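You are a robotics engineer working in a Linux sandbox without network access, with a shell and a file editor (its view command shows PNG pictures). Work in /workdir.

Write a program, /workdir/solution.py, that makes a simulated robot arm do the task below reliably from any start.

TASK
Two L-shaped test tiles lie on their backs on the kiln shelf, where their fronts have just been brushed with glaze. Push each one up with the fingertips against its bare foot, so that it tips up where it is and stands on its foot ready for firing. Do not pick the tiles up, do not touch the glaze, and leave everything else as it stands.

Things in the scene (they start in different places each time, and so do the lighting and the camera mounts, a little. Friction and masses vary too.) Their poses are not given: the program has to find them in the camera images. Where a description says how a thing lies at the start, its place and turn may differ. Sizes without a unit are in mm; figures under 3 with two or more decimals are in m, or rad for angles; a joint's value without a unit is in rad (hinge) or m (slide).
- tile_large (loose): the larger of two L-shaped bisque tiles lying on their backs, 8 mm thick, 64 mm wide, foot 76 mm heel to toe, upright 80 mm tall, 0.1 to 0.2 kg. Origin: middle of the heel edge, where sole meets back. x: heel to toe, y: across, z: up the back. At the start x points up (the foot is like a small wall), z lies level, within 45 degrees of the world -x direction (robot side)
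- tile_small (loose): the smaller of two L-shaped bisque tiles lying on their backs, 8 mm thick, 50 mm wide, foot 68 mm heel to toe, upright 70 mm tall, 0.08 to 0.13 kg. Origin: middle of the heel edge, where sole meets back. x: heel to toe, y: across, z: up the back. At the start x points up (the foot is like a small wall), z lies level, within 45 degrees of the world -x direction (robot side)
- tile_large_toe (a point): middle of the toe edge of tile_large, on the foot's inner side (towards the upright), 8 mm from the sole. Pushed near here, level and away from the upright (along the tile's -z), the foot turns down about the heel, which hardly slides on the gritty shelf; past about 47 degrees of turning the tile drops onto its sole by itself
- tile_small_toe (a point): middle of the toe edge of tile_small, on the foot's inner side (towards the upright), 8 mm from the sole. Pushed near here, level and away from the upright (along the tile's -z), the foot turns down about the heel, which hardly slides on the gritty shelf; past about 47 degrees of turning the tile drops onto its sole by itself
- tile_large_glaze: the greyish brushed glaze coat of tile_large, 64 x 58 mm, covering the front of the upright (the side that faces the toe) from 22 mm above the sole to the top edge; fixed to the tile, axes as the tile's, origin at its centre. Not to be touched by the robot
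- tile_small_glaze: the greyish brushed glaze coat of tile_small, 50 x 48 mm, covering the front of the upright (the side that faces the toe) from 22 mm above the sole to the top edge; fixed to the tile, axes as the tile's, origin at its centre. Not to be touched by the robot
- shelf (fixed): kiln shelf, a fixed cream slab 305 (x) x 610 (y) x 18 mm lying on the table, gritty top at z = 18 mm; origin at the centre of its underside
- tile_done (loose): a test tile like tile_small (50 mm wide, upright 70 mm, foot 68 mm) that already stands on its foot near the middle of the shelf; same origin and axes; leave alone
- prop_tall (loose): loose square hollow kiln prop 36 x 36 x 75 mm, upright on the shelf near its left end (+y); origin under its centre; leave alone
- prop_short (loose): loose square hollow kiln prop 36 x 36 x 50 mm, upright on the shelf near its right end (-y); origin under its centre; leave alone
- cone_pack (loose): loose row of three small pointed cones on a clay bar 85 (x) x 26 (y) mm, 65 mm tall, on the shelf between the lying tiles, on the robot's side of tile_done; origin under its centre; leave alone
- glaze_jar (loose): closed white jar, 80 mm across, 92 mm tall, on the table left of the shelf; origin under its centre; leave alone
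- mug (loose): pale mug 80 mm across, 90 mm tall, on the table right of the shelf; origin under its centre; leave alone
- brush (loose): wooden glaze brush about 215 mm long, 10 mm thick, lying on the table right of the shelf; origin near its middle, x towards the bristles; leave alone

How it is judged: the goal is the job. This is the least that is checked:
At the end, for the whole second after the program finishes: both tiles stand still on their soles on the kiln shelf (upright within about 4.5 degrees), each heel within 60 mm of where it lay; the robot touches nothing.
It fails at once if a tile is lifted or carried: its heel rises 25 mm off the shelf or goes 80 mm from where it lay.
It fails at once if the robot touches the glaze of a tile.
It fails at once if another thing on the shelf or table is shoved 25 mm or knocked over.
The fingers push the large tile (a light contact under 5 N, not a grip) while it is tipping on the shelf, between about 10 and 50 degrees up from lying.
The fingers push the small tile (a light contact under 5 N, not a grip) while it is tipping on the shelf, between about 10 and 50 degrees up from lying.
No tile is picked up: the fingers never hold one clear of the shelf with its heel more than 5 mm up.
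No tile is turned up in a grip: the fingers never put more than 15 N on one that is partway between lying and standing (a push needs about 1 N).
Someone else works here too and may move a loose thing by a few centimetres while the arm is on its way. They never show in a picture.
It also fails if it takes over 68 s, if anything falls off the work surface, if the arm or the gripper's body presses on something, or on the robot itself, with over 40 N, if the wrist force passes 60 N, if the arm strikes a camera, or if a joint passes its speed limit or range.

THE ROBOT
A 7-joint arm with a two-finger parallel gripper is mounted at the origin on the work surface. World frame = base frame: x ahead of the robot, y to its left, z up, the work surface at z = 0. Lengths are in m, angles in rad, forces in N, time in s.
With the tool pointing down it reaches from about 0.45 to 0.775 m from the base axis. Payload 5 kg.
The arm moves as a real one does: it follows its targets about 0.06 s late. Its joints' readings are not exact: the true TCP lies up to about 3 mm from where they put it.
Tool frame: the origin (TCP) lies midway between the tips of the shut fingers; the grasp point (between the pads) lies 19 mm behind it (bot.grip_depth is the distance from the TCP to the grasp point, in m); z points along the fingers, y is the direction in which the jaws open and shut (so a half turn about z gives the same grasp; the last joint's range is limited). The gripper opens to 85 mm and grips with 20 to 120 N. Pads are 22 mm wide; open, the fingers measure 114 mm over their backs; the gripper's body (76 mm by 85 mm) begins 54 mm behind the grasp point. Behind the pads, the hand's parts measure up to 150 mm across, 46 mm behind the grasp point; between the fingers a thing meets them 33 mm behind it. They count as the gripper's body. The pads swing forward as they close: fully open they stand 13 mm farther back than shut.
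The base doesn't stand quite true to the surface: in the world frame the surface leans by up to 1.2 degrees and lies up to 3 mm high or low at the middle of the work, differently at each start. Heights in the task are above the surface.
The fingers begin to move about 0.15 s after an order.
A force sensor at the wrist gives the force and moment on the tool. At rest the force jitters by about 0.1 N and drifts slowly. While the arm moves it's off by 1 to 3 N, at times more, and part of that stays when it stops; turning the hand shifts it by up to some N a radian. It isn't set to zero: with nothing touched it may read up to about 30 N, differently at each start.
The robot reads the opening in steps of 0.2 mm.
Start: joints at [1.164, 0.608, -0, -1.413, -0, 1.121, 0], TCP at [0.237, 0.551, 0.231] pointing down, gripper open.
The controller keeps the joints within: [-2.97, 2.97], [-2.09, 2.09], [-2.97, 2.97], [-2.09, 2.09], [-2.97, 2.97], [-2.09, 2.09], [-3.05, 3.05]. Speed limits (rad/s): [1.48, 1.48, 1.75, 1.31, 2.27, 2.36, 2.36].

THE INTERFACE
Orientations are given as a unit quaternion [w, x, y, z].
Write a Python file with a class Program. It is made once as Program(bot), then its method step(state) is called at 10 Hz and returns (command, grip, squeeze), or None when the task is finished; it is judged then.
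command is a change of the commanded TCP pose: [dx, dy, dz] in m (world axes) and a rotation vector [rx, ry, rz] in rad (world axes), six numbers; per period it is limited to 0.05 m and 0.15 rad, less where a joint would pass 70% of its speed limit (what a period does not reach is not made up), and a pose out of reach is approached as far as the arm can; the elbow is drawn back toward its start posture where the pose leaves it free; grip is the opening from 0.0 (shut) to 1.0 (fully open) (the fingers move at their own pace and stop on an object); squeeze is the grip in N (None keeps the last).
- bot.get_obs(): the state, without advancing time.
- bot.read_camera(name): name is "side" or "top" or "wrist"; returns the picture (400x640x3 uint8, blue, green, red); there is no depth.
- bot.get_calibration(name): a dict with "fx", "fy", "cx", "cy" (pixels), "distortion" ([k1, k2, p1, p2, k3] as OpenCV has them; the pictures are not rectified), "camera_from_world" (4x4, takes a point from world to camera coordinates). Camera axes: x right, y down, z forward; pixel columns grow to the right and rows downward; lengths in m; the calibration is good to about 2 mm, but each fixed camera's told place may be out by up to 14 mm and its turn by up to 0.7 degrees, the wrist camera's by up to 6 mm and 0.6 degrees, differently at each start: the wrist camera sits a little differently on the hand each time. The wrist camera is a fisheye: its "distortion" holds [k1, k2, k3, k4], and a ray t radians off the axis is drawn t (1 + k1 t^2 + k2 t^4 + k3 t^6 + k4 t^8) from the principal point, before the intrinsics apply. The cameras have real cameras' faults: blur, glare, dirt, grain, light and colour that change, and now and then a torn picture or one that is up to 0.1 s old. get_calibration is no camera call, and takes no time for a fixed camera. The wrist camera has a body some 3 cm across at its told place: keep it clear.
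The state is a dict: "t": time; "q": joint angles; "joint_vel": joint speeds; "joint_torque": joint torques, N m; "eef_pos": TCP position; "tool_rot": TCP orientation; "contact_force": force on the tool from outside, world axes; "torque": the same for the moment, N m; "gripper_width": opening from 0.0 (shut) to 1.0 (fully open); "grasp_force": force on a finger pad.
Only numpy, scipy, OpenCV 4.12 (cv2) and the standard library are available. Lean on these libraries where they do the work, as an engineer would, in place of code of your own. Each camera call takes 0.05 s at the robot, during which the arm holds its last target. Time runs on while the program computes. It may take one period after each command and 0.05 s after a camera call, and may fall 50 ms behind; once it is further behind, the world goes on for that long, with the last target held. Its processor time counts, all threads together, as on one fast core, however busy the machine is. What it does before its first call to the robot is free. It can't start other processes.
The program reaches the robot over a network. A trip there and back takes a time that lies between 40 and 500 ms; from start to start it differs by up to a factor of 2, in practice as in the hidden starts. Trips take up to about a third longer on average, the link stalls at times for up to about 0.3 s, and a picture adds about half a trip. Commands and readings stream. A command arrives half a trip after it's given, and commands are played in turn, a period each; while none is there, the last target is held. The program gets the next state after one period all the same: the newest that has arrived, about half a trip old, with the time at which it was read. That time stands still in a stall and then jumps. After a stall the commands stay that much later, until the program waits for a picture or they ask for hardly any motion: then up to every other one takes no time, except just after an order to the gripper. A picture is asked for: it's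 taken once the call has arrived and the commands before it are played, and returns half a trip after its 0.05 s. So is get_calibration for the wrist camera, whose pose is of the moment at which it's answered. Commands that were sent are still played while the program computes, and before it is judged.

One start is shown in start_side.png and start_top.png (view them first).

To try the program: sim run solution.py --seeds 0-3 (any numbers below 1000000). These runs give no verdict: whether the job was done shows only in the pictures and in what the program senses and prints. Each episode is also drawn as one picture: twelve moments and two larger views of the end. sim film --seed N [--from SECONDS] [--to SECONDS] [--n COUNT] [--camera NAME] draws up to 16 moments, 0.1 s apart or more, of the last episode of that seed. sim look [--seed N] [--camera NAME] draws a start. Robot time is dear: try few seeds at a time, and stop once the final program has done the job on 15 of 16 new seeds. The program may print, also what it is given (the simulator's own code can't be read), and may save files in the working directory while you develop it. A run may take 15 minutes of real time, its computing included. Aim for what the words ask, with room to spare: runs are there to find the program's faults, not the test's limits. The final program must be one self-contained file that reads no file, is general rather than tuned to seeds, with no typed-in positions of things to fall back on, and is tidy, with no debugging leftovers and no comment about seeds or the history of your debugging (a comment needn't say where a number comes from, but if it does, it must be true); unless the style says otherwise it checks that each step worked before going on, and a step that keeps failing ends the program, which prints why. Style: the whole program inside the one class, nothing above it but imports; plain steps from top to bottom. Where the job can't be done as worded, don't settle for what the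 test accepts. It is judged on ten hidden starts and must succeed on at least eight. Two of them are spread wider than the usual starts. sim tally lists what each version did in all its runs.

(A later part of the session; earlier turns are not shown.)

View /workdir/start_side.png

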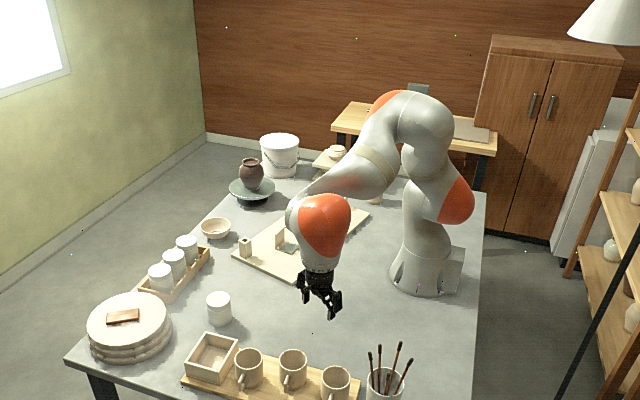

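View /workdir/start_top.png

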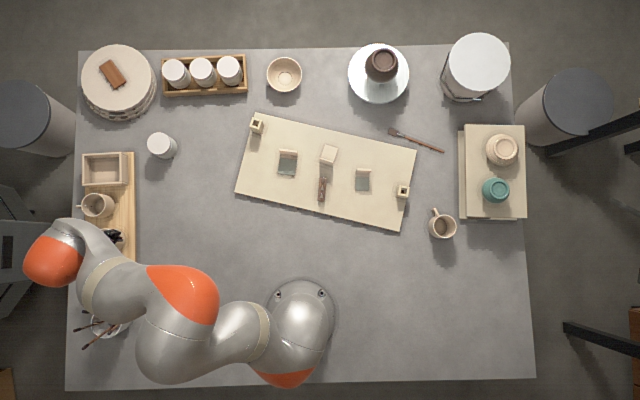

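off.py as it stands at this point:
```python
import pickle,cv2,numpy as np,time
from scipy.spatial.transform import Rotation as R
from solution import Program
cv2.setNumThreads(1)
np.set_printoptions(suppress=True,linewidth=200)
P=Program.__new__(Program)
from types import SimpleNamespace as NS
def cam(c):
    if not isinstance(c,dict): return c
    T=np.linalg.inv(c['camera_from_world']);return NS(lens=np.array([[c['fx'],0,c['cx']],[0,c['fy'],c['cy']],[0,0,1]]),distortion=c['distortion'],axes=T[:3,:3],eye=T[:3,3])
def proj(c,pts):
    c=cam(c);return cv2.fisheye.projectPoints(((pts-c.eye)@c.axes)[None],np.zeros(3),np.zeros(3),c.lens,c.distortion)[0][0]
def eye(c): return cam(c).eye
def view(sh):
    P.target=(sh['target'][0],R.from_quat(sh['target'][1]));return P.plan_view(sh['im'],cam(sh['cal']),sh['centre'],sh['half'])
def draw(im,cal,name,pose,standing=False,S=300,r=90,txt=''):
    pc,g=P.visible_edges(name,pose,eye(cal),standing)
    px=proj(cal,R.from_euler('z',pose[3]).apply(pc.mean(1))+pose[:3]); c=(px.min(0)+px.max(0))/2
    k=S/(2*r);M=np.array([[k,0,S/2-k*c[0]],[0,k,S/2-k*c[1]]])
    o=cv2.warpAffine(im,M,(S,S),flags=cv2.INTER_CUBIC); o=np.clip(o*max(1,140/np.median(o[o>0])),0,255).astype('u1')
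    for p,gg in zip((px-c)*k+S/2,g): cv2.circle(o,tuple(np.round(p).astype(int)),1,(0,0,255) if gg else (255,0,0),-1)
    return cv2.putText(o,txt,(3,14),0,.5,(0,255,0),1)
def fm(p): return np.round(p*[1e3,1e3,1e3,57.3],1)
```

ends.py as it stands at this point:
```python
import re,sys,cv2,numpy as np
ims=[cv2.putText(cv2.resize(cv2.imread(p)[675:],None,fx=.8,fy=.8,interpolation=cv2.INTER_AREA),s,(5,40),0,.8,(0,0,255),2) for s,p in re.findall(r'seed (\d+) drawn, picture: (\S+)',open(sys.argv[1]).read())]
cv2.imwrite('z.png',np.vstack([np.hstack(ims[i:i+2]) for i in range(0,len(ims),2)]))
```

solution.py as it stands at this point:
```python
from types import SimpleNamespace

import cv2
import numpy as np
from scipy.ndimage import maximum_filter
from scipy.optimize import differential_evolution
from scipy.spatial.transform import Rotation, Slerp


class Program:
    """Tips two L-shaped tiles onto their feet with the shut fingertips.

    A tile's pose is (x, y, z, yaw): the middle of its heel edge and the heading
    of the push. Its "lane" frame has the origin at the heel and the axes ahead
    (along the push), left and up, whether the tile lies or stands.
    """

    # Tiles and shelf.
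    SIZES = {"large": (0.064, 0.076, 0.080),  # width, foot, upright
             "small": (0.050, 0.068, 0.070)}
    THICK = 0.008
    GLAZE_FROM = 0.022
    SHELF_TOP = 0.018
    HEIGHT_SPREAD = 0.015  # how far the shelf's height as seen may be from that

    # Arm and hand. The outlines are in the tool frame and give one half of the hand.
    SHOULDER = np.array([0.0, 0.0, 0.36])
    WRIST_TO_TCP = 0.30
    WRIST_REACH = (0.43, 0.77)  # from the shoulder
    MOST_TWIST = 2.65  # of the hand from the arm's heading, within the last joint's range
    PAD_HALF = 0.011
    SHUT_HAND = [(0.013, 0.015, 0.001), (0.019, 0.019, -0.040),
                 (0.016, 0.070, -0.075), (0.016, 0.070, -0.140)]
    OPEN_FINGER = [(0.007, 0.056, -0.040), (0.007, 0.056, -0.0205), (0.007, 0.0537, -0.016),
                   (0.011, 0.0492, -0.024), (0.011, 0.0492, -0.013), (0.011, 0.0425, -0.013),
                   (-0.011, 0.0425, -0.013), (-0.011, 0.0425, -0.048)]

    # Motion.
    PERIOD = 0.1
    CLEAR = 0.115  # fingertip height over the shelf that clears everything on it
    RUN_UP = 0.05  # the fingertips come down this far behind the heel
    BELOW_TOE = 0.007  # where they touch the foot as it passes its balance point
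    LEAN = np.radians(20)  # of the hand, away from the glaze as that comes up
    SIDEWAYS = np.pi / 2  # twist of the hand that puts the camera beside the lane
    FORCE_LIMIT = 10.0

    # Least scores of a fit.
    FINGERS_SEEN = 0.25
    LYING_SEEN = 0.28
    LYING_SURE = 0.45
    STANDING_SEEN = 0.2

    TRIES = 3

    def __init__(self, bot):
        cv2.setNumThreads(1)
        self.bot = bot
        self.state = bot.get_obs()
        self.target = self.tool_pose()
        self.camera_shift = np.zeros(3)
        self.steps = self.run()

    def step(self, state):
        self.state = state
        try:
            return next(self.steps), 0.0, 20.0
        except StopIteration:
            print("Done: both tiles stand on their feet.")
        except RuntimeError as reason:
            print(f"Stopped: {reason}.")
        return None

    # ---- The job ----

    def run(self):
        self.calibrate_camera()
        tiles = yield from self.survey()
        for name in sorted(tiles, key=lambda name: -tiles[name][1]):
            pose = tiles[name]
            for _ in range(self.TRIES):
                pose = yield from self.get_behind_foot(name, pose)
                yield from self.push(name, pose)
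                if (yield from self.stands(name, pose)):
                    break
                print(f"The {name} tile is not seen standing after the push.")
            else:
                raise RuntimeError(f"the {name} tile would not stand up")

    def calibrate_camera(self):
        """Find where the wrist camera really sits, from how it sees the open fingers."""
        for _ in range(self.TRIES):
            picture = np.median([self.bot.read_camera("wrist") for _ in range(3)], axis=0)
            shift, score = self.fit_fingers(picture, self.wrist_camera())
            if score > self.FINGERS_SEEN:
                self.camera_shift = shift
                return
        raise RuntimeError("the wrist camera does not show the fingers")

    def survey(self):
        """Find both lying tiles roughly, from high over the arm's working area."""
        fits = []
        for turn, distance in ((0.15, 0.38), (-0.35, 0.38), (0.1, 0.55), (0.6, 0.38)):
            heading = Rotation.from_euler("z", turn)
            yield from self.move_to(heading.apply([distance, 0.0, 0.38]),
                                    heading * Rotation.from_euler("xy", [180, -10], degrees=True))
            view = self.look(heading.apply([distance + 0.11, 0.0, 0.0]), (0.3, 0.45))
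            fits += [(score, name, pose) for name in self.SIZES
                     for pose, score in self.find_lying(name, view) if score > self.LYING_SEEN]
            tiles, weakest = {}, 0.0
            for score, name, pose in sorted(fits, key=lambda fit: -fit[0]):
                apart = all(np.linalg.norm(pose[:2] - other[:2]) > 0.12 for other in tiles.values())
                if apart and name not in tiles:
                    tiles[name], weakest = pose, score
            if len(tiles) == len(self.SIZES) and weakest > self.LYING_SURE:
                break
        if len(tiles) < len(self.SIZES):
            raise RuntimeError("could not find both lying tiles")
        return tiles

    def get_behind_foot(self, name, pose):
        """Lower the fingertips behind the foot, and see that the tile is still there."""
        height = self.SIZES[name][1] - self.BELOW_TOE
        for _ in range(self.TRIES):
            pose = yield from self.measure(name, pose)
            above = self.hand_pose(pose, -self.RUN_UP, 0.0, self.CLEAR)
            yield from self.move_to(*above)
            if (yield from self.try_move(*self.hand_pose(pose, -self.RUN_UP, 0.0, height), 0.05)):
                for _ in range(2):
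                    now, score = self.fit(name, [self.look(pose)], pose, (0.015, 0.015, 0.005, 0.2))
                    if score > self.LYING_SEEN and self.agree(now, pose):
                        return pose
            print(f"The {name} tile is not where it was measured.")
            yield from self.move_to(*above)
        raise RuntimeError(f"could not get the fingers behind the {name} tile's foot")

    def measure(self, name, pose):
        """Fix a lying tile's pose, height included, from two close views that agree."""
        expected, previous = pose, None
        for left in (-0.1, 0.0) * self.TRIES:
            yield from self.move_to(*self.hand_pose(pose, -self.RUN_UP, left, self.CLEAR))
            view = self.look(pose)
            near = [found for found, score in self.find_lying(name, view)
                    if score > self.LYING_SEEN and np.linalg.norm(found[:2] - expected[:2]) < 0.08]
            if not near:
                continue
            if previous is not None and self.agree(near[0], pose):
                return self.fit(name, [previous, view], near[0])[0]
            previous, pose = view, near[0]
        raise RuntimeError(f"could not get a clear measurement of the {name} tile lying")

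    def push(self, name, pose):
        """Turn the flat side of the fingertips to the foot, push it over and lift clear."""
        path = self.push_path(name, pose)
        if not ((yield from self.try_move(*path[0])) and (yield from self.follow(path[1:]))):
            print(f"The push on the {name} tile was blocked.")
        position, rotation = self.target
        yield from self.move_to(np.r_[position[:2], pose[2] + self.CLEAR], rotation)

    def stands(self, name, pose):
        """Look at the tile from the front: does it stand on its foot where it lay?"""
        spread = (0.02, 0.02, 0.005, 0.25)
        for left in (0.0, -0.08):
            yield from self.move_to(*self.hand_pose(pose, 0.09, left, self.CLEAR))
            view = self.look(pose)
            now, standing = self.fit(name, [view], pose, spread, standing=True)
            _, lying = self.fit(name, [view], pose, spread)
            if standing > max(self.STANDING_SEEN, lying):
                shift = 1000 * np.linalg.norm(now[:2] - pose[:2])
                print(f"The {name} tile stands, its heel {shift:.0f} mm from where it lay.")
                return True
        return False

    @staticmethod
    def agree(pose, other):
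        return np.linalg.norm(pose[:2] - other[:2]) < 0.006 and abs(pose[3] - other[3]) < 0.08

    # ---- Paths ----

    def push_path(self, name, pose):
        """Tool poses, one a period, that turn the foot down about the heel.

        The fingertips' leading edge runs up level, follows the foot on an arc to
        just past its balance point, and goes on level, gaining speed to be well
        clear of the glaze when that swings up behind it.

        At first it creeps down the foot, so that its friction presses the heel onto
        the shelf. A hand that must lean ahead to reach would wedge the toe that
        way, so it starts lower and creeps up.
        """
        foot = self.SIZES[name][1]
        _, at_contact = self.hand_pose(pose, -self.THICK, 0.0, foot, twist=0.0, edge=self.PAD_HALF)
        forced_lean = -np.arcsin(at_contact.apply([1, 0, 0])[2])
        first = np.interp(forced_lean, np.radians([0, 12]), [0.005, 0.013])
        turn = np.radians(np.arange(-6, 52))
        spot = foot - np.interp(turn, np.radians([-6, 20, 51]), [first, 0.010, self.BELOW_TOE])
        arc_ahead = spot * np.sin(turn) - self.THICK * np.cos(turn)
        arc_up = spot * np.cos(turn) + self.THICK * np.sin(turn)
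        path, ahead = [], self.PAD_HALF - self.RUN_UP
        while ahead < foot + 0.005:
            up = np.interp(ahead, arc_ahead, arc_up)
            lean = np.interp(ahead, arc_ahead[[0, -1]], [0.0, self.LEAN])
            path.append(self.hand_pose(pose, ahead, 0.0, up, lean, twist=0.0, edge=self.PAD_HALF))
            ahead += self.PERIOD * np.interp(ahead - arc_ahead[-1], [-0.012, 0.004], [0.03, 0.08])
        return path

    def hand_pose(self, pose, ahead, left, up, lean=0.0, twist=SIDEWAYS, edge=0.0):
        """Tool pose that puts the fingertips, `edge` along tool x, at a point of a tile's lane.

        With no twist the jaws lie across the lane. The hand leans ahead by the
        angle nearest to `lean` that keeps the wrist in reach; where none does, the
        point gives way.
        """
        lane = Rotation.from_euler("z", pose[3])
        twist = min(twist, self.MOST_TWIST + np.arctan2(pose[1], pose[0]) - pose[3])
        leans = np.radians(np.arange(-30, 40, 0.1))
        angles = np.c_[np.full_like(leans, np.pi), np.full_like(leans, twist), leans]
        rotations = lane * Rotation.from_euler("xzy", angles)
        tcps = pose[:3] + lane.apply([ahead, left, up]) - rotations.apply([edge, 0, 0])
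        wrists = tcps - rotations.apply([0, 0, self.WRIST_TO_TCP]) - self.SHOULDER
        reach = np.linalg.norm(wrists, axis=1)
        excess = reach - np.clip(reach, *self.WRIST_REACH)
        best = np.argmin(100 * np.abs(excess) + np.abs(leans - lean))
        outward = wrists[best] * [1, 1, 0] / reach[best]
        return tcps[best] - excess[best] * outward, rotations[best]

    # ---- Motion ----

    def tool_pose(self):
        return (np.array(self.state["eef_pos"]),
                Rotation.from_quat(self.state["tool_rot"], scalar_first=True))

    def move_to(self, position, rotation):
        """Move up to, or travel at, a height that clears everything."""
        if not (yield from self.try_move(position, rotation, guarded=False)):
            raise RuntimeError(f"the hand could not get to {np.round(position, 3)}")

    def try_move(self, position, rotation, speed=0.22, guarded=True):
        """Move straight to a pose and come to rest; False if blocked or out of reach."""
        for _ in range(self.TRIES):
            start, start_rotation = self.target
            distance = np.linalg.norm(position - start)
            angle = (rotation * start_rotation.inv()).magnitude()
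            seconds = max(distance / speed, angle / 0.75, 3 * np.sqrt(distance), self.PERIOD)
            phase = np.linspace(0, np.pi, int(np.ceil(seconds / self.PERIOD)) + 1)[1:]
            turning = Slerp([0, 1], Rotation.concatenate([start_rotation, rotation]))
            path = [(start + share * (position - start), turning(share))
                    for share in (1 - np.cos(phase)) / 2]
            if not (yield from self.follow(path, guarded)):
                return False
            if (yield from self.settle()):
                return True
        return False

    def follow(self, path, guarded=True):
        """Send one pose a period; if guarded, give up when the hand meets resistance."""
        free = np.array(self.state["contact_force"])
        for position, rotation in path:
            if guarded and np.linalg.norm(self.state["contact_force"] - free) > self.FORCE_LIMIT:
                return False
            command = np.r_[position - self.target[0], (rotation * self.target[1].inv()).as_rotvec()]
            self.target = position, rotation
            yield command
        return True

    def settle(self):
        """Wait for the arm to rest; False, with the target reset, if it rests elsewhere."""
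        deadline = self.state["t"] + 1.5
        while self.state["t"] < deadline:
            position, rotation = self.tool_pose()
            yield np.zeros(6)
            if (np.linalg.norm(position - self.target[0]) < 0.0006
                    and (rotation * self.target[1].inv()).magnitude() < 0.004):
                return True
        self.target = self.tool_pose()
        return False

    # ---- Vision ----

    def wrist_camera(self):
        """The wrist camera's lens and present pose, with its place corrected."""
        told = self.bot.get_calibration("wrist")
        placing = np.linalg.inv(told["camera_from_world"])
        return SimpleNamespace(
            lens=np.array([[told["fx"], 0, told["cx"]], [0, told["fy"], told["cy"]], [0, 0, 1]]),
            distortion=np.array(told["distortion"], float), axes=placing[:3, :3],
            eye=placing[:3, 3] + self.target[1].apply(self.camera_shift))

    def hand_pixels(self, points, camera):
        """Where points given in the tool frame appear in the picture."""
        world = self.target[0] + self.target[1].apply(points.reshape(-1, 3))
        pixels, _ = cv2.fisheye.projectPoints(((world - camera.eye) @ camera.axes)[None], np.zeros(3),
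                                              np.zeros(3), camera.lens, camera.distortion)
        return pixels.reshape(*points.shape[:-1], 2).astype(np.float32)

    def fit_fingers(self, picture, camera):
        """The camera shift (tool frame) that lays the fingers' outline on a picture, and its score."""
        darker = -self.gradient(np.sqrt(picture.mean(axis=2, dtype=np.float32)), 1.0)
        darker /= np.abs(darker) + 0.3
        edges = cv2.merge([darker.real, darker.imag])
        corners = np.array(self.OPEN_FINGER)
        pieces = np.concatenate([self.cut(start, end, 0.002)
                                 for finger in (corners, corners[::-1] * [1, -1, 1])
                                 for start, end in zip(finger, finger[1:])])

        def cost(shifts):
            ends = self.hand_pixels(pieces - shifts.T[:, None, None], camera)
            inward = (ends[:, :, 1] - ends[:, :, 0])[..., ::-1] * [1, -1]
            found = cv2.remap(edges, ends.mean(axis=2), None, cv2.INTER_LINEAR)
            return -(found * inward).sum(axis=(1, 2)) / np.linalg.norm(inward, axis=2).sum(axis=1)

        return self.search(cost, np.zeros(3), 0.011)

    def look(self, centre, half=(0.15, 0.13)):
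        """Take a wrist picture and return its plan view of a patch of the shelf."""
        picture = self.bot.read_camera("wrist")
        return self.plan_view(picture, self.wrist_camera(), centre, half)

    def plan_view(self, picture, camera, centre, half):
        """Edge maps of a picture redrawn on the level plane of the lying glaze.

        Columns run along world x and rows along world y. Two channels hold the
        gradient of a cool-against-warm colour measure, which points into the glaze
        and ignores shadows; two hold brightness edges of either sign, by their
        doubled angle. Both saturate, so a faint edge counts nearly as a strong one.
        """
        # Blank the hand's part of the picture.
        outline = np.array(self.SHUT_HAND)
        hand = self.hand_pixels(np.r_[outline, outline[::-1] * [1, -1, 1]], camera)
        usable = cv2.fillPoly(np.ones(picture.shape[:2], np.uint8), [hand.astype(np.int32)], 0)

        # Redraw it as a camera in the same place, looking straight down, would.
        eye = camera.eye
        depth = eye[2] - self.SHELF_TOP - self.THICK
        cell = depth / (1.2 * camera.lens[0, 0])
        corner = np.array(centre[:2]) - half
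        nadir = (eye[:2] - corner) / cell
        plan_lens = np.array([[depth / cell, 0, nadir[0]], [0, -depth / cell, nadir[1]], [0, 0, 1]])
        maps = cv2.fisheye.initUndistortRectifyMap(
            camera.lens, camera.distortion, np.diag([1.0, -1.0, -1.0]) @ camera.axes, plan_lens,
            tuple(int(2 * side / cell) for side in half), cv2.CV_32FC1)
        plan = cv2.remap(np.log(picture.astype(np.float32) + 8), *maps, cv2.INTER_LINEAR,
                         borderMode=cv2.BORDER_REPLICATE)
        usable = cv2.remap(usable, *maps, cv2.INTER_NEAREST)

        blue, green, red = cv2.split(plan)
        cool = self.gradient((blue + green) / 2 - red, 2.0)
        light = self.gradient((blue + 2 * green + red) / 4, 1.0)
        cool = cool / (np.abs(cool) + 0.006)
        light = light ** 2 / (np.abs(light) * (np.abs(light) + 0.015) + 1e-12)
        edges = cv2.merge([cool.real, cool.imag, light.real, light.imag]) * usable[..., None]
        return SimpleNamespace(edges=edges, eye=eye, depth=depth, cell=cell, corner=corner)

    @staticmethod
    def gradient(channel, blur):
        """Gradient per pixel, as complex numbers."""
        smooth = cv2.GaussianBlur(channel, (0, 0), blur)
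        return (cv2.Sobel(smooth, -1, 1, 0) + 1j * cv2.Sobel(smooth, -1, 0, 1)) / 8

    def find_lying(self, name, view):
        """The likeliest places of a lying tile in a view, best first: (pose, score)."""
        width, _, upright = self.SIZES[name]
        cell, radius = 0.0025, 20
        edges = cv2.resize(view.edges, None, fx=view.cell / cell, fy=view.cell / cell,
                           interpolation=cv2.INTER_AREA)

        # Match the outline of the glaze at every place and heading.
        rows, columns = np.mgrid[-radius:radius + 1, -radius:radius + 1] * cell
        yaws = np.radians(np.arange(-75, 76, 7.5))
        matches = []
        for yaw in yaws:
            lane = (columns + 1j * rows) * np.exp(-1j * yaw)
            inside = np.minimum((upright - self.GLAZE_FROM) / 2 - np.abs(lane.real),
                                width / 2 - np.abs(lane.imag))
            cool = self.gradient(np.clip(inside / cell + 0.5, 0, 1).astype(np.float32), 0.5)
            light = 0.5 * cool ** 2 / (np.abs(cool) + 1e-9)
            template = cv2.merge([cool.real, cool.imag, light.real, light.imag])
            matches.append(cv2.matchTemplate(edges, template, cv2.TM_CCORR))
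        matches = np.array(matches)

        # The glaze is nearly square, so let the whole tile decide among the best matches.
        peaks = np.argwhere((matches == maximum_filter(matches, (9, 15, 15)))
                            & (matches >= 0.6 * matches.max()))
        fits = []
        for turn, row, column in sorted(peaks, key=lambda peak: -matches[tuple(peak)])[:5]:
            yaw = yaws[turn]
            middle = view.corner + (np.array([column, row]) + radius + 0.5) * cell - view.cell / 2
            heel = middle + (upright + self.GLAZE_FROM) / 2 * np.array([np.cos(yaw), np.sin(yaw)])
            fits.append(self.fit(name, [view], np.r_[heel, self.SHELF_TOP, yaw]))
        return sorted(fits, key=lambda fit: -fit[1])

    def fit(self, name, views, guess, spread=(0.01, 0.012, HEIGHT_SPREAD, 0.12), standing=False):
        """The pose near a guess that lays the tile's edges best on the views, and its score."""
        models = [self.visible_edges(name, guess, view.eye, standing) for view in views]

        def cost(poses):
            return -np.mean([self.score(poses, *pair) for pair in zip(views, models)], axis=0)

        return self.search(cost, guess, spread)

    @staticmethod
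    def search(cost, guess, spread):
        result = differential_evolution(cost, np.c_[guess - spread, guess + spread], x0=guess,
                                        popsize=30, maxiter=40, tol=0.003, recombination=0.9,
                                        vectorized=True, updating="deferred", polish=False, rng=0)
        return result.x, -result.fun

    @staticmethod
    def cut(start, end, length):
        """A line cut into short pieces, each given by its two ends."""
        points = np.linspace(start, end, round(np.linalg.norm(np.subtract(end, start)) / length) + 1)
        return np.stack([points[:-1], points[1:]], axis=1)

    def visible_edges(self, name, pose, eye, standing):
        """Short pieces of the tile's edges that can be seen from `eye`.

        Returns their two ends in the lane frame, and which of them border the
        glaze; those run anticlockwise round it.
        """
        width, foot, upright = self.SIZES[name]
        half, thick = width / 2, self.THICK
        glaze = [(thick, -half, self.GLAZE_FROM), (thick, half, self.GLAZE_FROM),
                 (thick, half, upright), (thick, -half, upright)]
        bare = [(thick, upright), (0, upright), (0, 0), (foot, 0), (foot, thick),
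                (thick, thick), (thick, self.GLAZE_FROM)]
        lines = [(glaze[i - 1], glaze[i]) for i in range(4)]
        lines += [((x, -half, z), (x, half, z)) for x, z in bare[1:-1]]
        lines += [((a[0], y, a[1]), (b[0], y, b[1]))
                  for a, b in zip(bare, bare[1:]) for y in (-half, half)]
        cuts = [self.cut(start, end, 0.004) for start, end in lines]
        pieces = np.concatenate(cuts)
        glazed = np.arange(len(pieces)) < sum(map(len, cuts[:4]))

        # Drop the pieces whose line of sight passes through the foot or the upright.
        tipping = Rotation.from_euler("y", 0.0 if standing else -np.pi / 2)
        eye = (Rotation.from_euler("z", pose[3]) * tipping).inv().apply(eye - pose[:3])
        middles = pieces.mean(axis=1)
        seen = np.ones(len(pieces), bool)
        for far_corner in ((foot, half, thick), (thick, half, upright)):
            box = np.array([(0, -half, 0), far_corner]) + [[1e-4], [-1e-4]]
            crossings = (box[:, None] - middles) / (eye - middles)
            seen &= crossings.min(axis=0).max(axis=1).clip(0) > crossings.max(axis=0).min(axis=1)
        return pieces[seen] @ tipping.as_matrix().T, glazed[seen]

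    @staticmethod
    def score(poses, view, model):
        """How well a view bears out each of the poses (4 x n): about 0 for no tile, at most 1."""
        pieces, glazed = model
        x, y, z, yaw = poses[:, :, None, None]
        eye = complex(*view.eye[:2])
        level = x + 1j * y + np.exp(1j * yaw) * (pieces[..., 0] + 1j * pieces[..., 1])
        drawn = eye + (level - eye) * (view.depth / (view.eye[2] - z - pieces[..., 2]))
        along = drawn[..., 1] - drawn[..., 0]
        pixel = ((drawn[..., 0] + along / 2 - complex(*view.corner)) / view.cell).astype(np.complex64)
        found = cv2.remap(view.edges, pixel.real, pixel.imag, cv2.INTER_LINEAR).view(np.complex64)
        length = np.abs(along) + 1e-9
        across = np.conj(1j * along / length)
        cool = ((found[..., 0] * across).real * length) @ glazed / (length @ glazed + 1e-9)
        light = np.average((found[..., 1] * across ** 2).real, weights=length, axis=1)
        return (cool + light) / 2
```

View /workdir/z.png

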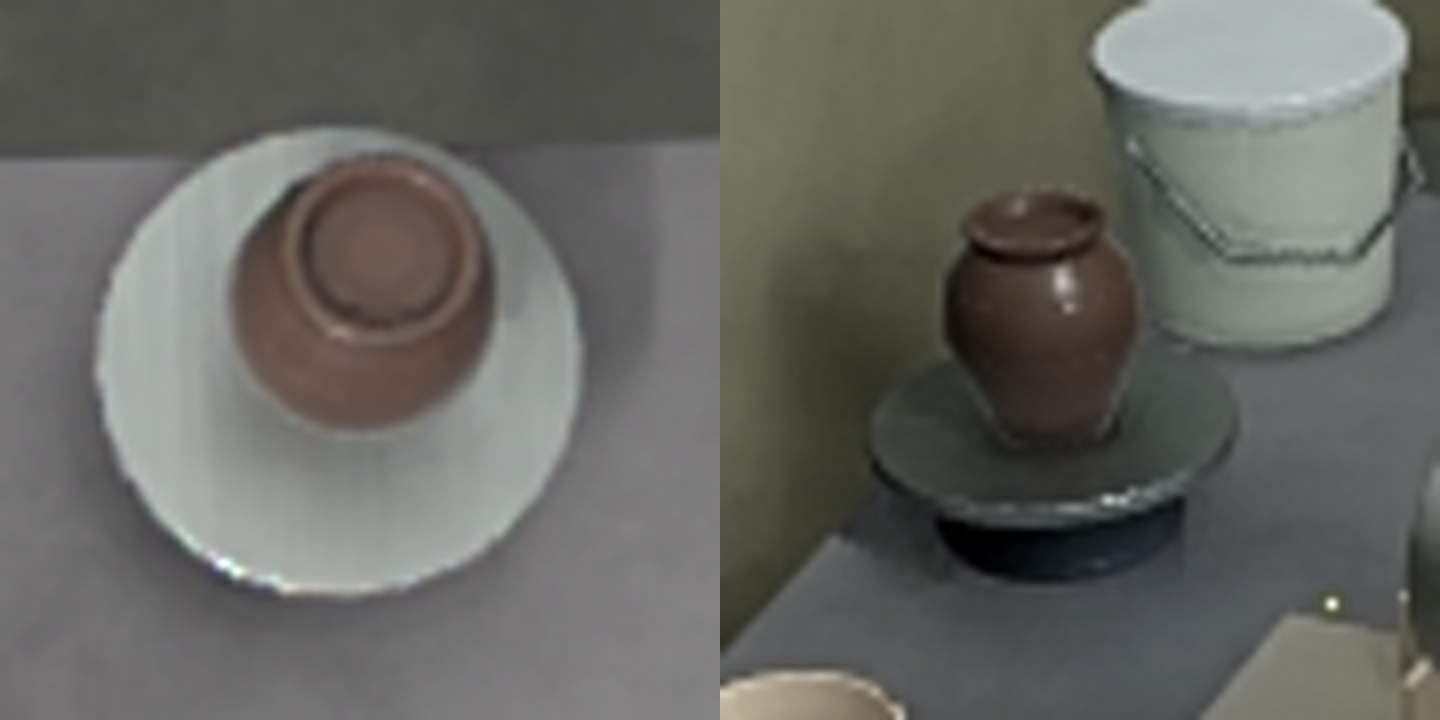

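```bash
cd /workdir; cat > t13.py <<'E'
from off import *
L=pickle.load(open('data/probe.pkl','rb'))
def tri(a,b):
    M=0;r=0
    for l,p in((L[0],(340+a[0]/8,35+a[1]/8)),(L[1],(210+(b[0]-720)/8,135+b[1]/8))):
        c=cam(l['cal']);d=c.axes@np.r_[cv2.undistortPoints(np.array([[p]])-.5,c.lens,c.distortion)[0,0],1];d/=np.linalg.norm(d);N=np.eye(3)-np.outer(d,d);M=M+N;r=r+N@c.eye
    x=np.linalg.solve(M,r);c=cam(L[0]['cal']);return x,((x-c.eye)@c.axes)[2]/474/8
rim,k=tri((381,247),(1034,220));print('rim',rim,98*k)
bel,k=tri((362,300),(1042,300));rb=132*k;print('belly',bel,rb)
pl,k=tri((340,360),(1055,430));print('plate',pl,240*k)
for x,y,yaw in[(.565,-.18,-3),(.59,-.105,-30),(.58,-.2,-10),(.6,-.17,-15),(.63,-.17,-15),(.66,-.15,-20),(.68,-.09,10)]:
    p=np.array([x,y,.015,np.radians(yaw)]);path=P.push_path('large',p);e=path[-1];path+=[(np.r_[e[0][:2],z],e[1]) for z in np.linspace(e[0][2],.13,6)]
    def cl(pt,r): return min(min(np.linalg.norm(a+b.apply(pt)-bel)-rb,np.linalg.norm(a+b.apply(pt)-rim)-.037) for a,b in path)-r
    print(x,y,yaw,'camera %.0f'%(1e3*cl([.081,.012,-.142],.02)),'flange %.0f'%(1e3*cl([0,0,-.19],.052)),'wrist %.0f'%(1e3*cl([0,0,-.3],.085)))
E
python3 t13.py
```

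```text
rim [ 0.83310198 -0.27577615  0.20446086] 0.04093044101957448
belly [ 0.82975764 -0.27444761  0.154889  ] 0.056826738237502714
plate [ 0.8306926  -0.27705942  0.06948505] 0.10868740537902638
0.565 -0.18 -3 camera 28 flange 74 wrist 74
0.59 -0.105 -30 camera 26 flange 77 wrist 72
0.58 -0.2 -10 camera 1 flange 58 wrist 61
0.6 -0.17 -15 camera 1 flange 59 wrist 64
0.63 -0.17 -15 camera -4 flange 54 wrist 71
0.66 -0.15 -20 camera 1 flange 56 wrist 80
0.68 -0.09 10 camera 124 flange 124 wrist 143
```

```bash
cd /workdir; python3 - <<'E'
s=open('solution.py').read()
def rep(a,b):
    global s
    assert a in s,a
    s=s.replace(a,b)
i=s.index("        path, ahead = [], self.PAD_HALF");j=s.index("    def hand_pose")
s=s[:i]+'''
        aheads, end = [self.PAD_HALF - self.RUN_UP], foot - 0.004
        while aheads[-1] < end:
            speed = np.interp(aheads[-1] - arc_ahead[-1], [-0.012, 0.004], [0.03, 0.08])
            aheads.append(min(aheads[-1] + speed * self.PERIOD, end))
        ups = np.interp(aheads, arc_ahead, arc_up)

        # The camera leads the hand: far out, lean less to keep it from things behind the shelf.
        last_lean = np.interp(np.linalg.norm(pose[:2]), [0.55, 0.62], [self.LEAN, 0.0])
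        leans = np.interp(aheads, arc_ahead[[0, -1]], [0.0, last_lean])
        return [self.hand_pose(pose, ahead, 0.0, up, lean, twist=0.0, edge=self.PAD_HALF)
                for ahead, up, lean in zip(aheads, ups, leans)]

'''+s[j:]
rep("leans = np.interp(aheads, arc_ahead[[0, -1]],","leans = np.interp(aheads, [-self.THICK, arc_ahead[-1]],")
rep("and ignores shadows;","and changes little in shadow;")
rep('''        and changes little in shadow; two hold brightness edges of either sign, by their
        doubled angle. Both saturate, so a faint edge counts nearly as a strong one.''','''        and changes little in shadow; two hold brightness edges of either sign, by
        their doubled angle. Both saturate, so that faint edges count too.''')
open('solution.py','w').write(s)
E
python3 t13.py; sim run solution.py --seeds 300-307 | tee f1.txt | grep -v drawn; python3 ends.py f1.txt
```

View /workdir/z.png

```text
rim [ 0.83310198 -0.27577615  0.20446086] 0.04093044101957448
belly [ 0.82975764 -0.27444761  0.154889  ] 0.056826738237502714
plate [ 0.8306926  -0.27705942  0.06948505] 0.10868740537902638
0.565 -0.18 -3 camera 58 flange 114 wrist 126
0.59 -0.105 -30 camera 67 flange 127 wrist 138
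0.58 -0.2 -10 camera 47 flange 109 wrist 130
0.6 -0.17 -15 camera 46 flange 108 wrist 131
0.63 -0.17 -15 camera 24 flange 85 wrist 112
0.66 -0.15 -20 camera 15 flange 74 wrist 102
0.68 -0.09 10 camera 126 flange 128 wrist 148
seed 300: ran (42.93 s, 1.82 s of it while the program computed)
  peaks (forces smoothed over 0.04 s; joint_speed as a share of its limit): {'wrist_N': 3.12, 'joint_speed': 0.6}
  printed:
    The small tile stands, its heel 2 mm from where it lay.
    The large tile stands, its heel 2 mm from where it lay.
    Done: both tiles stand on their feet.
seed 301: ran (41.55 s, 1.82 s of it while the program computed)
  peaks (forces smoothed over 0.04 s; joint_speed as a share of its limit): {'wrist_N': 2.27, 'joint_speed': 0.69}
  printed:
    The small tile stands, its heel 1 mm from where it lay.
    The large tile stands, its heel 3 mm from where it lay.
    Done: both tiles stand on their feet.
seed 302: ran (42.78 s, 1.84 s of it while the program computed)
  peaks (forces smoothed over 0.04 s; joint_speed as a share of its limit): {'wrist_N': 2.45, 'joint_speed': 0.65}
  printed:
    The large tile stands, its heel 1 mm from where it lay.
    The small tile stands, its heel 2 mm from where it lay.
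    Done: both tiles stand on their feet.
seed 303: ran (42.02 s, 1.88 s of it while the program computed)
  peaks (forces smoothed over 0.04 s; joint_speed as a share of its limit): {'wrist_N': 4.15, 'joint_speed': 0.52}
  printed:
    The small tile stands, its heel 2 mm from where it lay.
    The large tile stands, its heel 2 mm from where it lay.
    Done: both tiles stand on their feet.
seed 304: ran (41.02 s, 1.97 s of it while the program computed)
  peaks (forces smoothed over 0.04 s; joint_speed as a share of its limit): {'wrist_N': 5.11, 'joint_speed': 0.45}
  printed:
    The large tile stands, its heel 2 mm from where it lay.
    The small tile stands, its heel 3 mm from where it lay.
    Done: both tiles stand on their feet.
seed 305: ran (39.45 s, 1.89 s of it while the program computed)
  peaks (forces smoothed over 0.04 s; joint_speed as a share of its limit): {'wrist_N': 4.15, 'joint_speed': 0.44}
  printed:
    The small tile stands, its heel 2 mm from where it lay.
    The large tile stands, its heel 2 mm from where it lay.
    Done: both tiles stand on their feet.
seed 306: ran (44.86 s, 1.89 s of it while the program computed)
  peaks (forces smoothed over 0.04 s; joint_speed as a share of its limit): {'wrist_N': 3.37, 'joint_speed': 0.7}
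  printed:
    The small tile stands, its heel 2 mm from where it lay.
    The large tile stands, its heel 1 mm from where it lay.
    Done: both tiles stand on their feet.
seed 307: ran (44.0 s, 1.93 s of it while the program computed)
  peaks (forces smoothed over 0.04 s; joint_speed as a share of its limit): {'wrist_N': 2.52, 'joint_speed': 0.57}
  printed:
    The small tile stands, its heel 1 mm from where it lay.
    The large tile stands, its heel 2 mm from where it lay.
    Done: both tiles stand on their feet.
8 run
```

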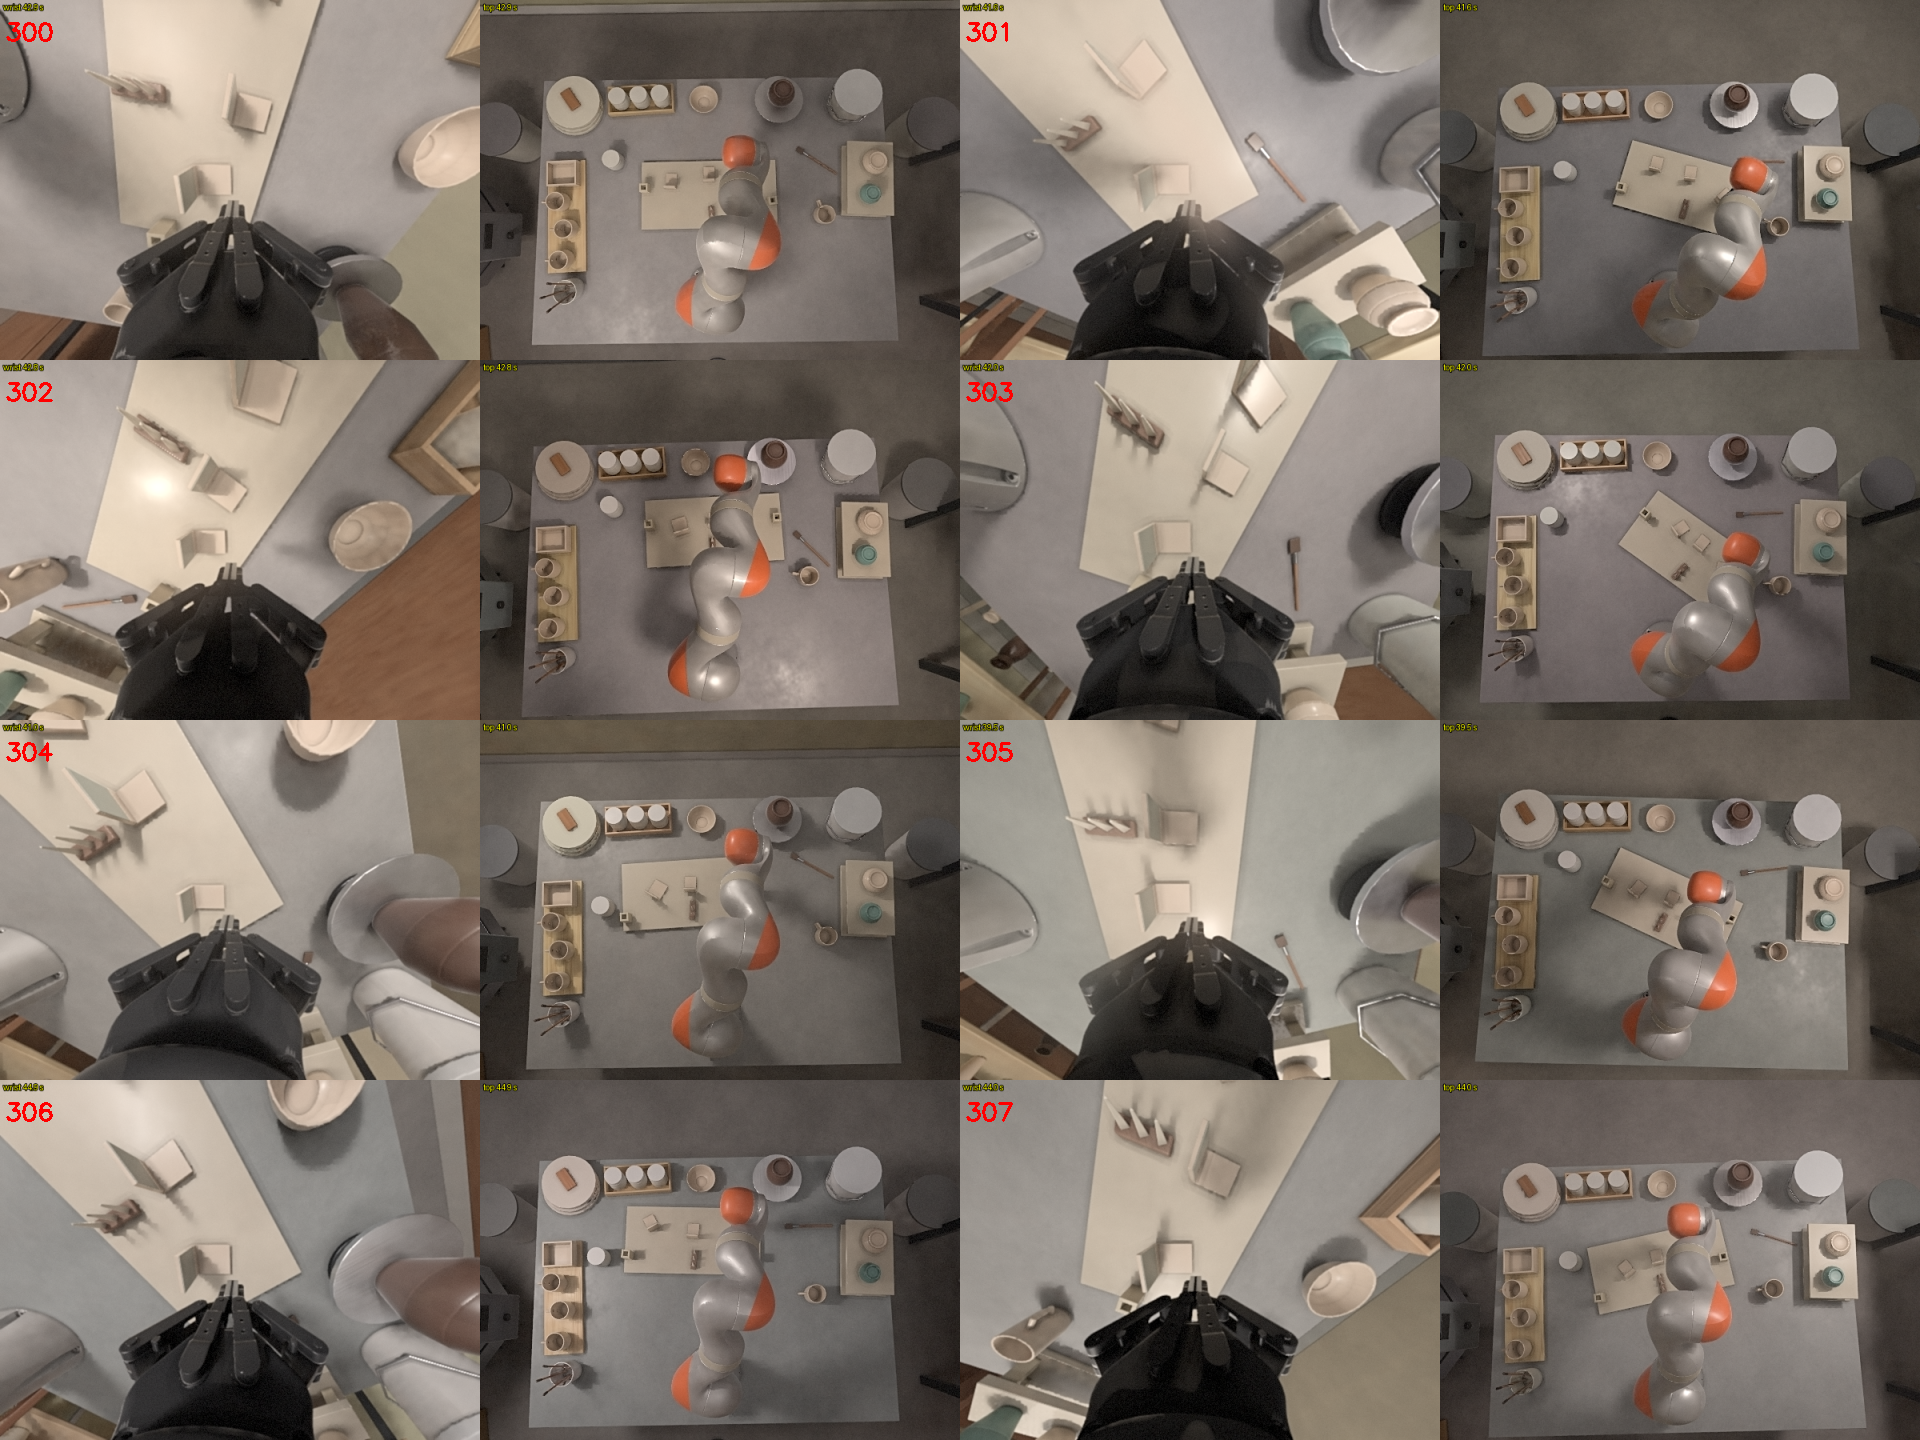

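```bash
cd /workdir; sim run solution.py --seeds 308-315 | tee f2.txt | grep -v drawn; python3 ends.py f2.txt; sim tally
```

View /workdir/z.png

```text
seed 308: ran (39.54 s, 1.94 s of it while the program computed)
  peaks (forces smoothed over 0.04 s; joint_speed as a share of its limit): {'wrist_N': 3.36, 'joint_speed': 0.64}
  printed:
    The large tile stands, its heel 2 mm from where it lay.
    The small tile stands, its heel 2 mm from where it lay.
    Done: both tiles stand on their feet.
seed 309: ran (41.14 s, 1.77 s of it while the program computed)
  peaks (forces smoothed over 0.04 s; joint_speed as a share of its limit): {'wrist_N': 7.01, 'joint_speed': 0.59}
  printed:
    The large tile stands, its heel 2 mm from where it lay.
    The small tile stands, its heel 1 mm from where it lay.
    Done: both tiles stand on their feet.
seed 310: ran (39.8 s, 1.9 s of it while the program computed)
  peaks (forces smoothed over 0.04 s; joint_speed as a share of its limit): {'wrist_N': 5.02, 'joint_speed': 0.65}
  printed:
    The large tile stands, its heel 1 mm from where it lay.
    The small tile stands, its heel 2 mm from where it lay.
    Done: both tiles stand on their feet.
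seed 311: ran (38.08 s, 1.86 s of it while the program computed)
  peaks (forces smoothed over 0.04 s; joint_speed as a share of its limit): {'wrist_N': 4.49, 'joint_speed': 0.59}
  printed:
    The large tile stands, its heel 1 mm from where it lay.
    The small tile stands, its heel 2 mm from where it lay.
    Done: both tiles stand on their feet.
seed 312: ran (39.43 s, 1.79 s of it while the program computed)
  peaks (forces smoothed over 0.04 s; joint_speed as a share of its limit): {'wrist_N': 3.1, 'joint_speed': 0.46}
  printed:
    The small tile stands, its heel 1 mm from where it lay.
    The large tile stands, its heel 2 mm from where it lay.
    Done: both tiles stand on their feet.
seed 313: ran (38.9 s, 1.88 s of it while the program computed)
  peaks (forces smoothed over 0.04 s; joint_speed as a share of its limit): {'wrist_N': 2.45, 'joint_speed': 0.51}
  printed:
    The small tile stands, its heel 1 mm from where it lay.
    The large tile stands, its heel 2 mm from where it lay.
    Done: both tiles stand on their feet.
seed 314: ran (41.16 s, 1.82 s of it while the program computed)
  peaks (forces smoothed over 0.04 s; joint_speed as a share of its limit): {'wrist_N': 3.65, 'joint_speed': 0.56}
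  printed:
    The large tile stands, its heel 4 mm from where it lay.
    The small tile stands, its heel 1 mm from where it lay.
    Done: both tiles stand on their feet.
seed 315: ran (42.94 s, 1.82 s of it while the program computed)
  peaks (forces smoothed over 0.04 s; joint_speed as a share of its limit): {'wrist_N': 8.3, 'joint_speed': 0.57}
  printed:
    The large tile stands, its heel 2 mm from where it lay.
    The small tile stands, its heel 2 mm from where it lay.
    Done: both tiles stand on their feet.
8 run
version 1, probe.py: 1 runs, on seeds 1; peak wrist force 3 N, highest fall 0 mm
version 2, dev.py: 2 runs, on seeds 0-1; peak wrist force 2 N, highest fall 0 mm
version 3, dev.py: 2 runs, on seeds 0-1; peak wrist force 5 N, highest fall 0 mm
version 4, dev.py: 1 runs, on seeds 0; peak wrist force 3 N, highest fall 0 mm
version 5, dev.py: 4 runs, on seeds 6,18,24,28; peak wrist force 8 N, highest fall 0 mm
version 6, dev.py: 2 runs, on seeds 23-24; peak wrist force 4 N, highest fall 0 mm
version 7, solution.py: 4 runs, on seeds 100-103; peak wrist force 7 N, highest fall 0 mm
version 8, dev.py: 1 runs, on seeds 102; peak wrist force 8 N, highest fall 0 mm
version 9, dev.py: 2 runs, on seeds 101-102; peak wrist force 4 N, highest fall 0 mm
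version 10, solution.py: 8 runs, on seeds 200-207; peak wrist force 8 N, highest fall 0 mm
version 11, solution.py as it stands: 16 runs, on seeds 300-315; peak wrist force 8 N, highest fall 0 mm
```

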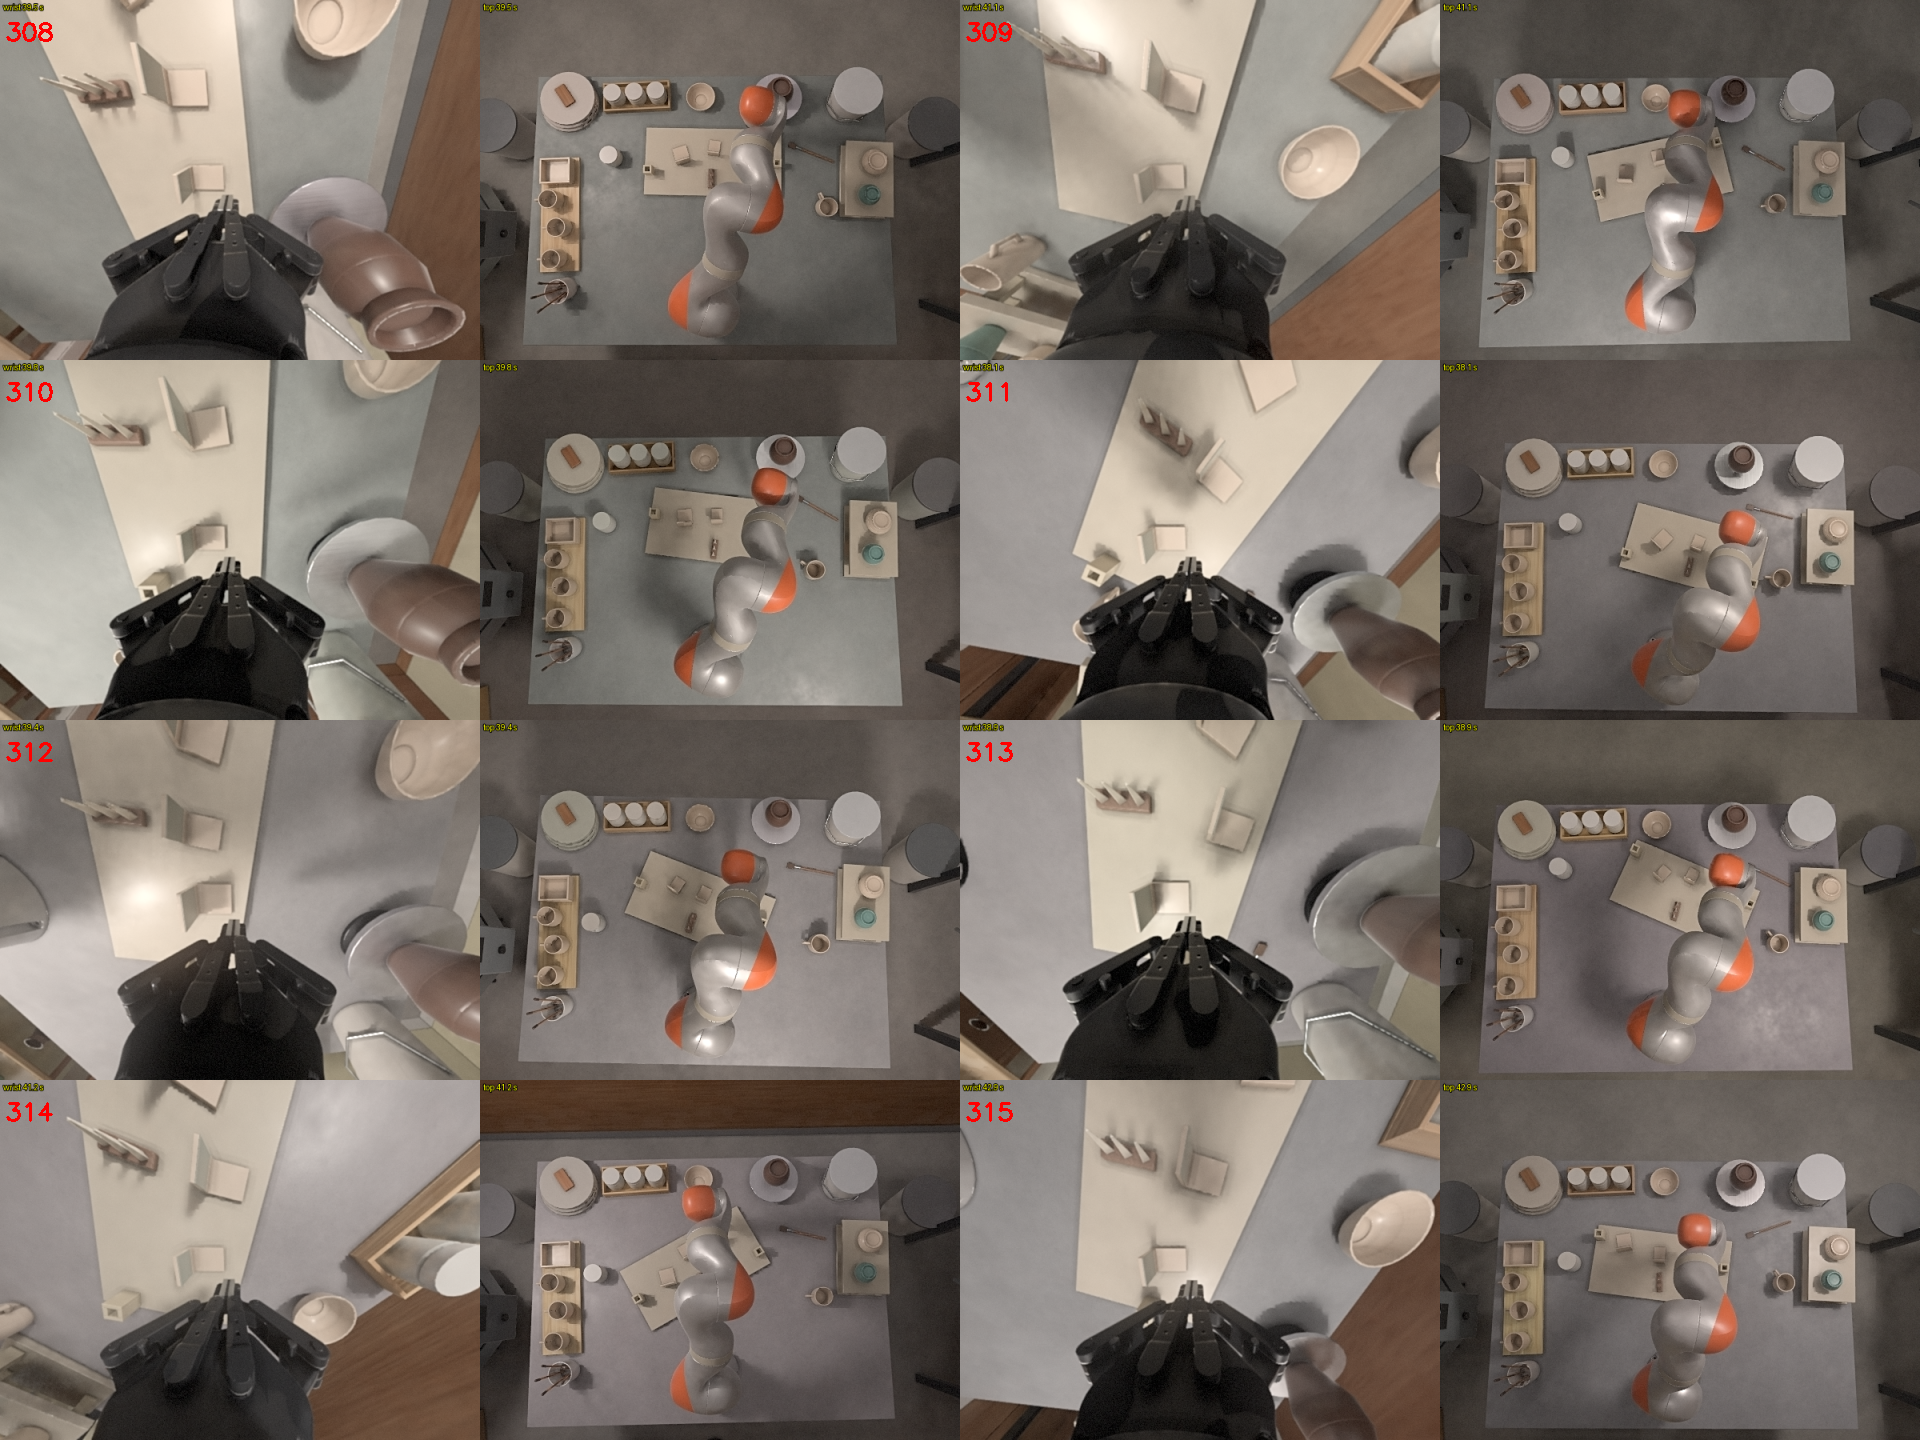

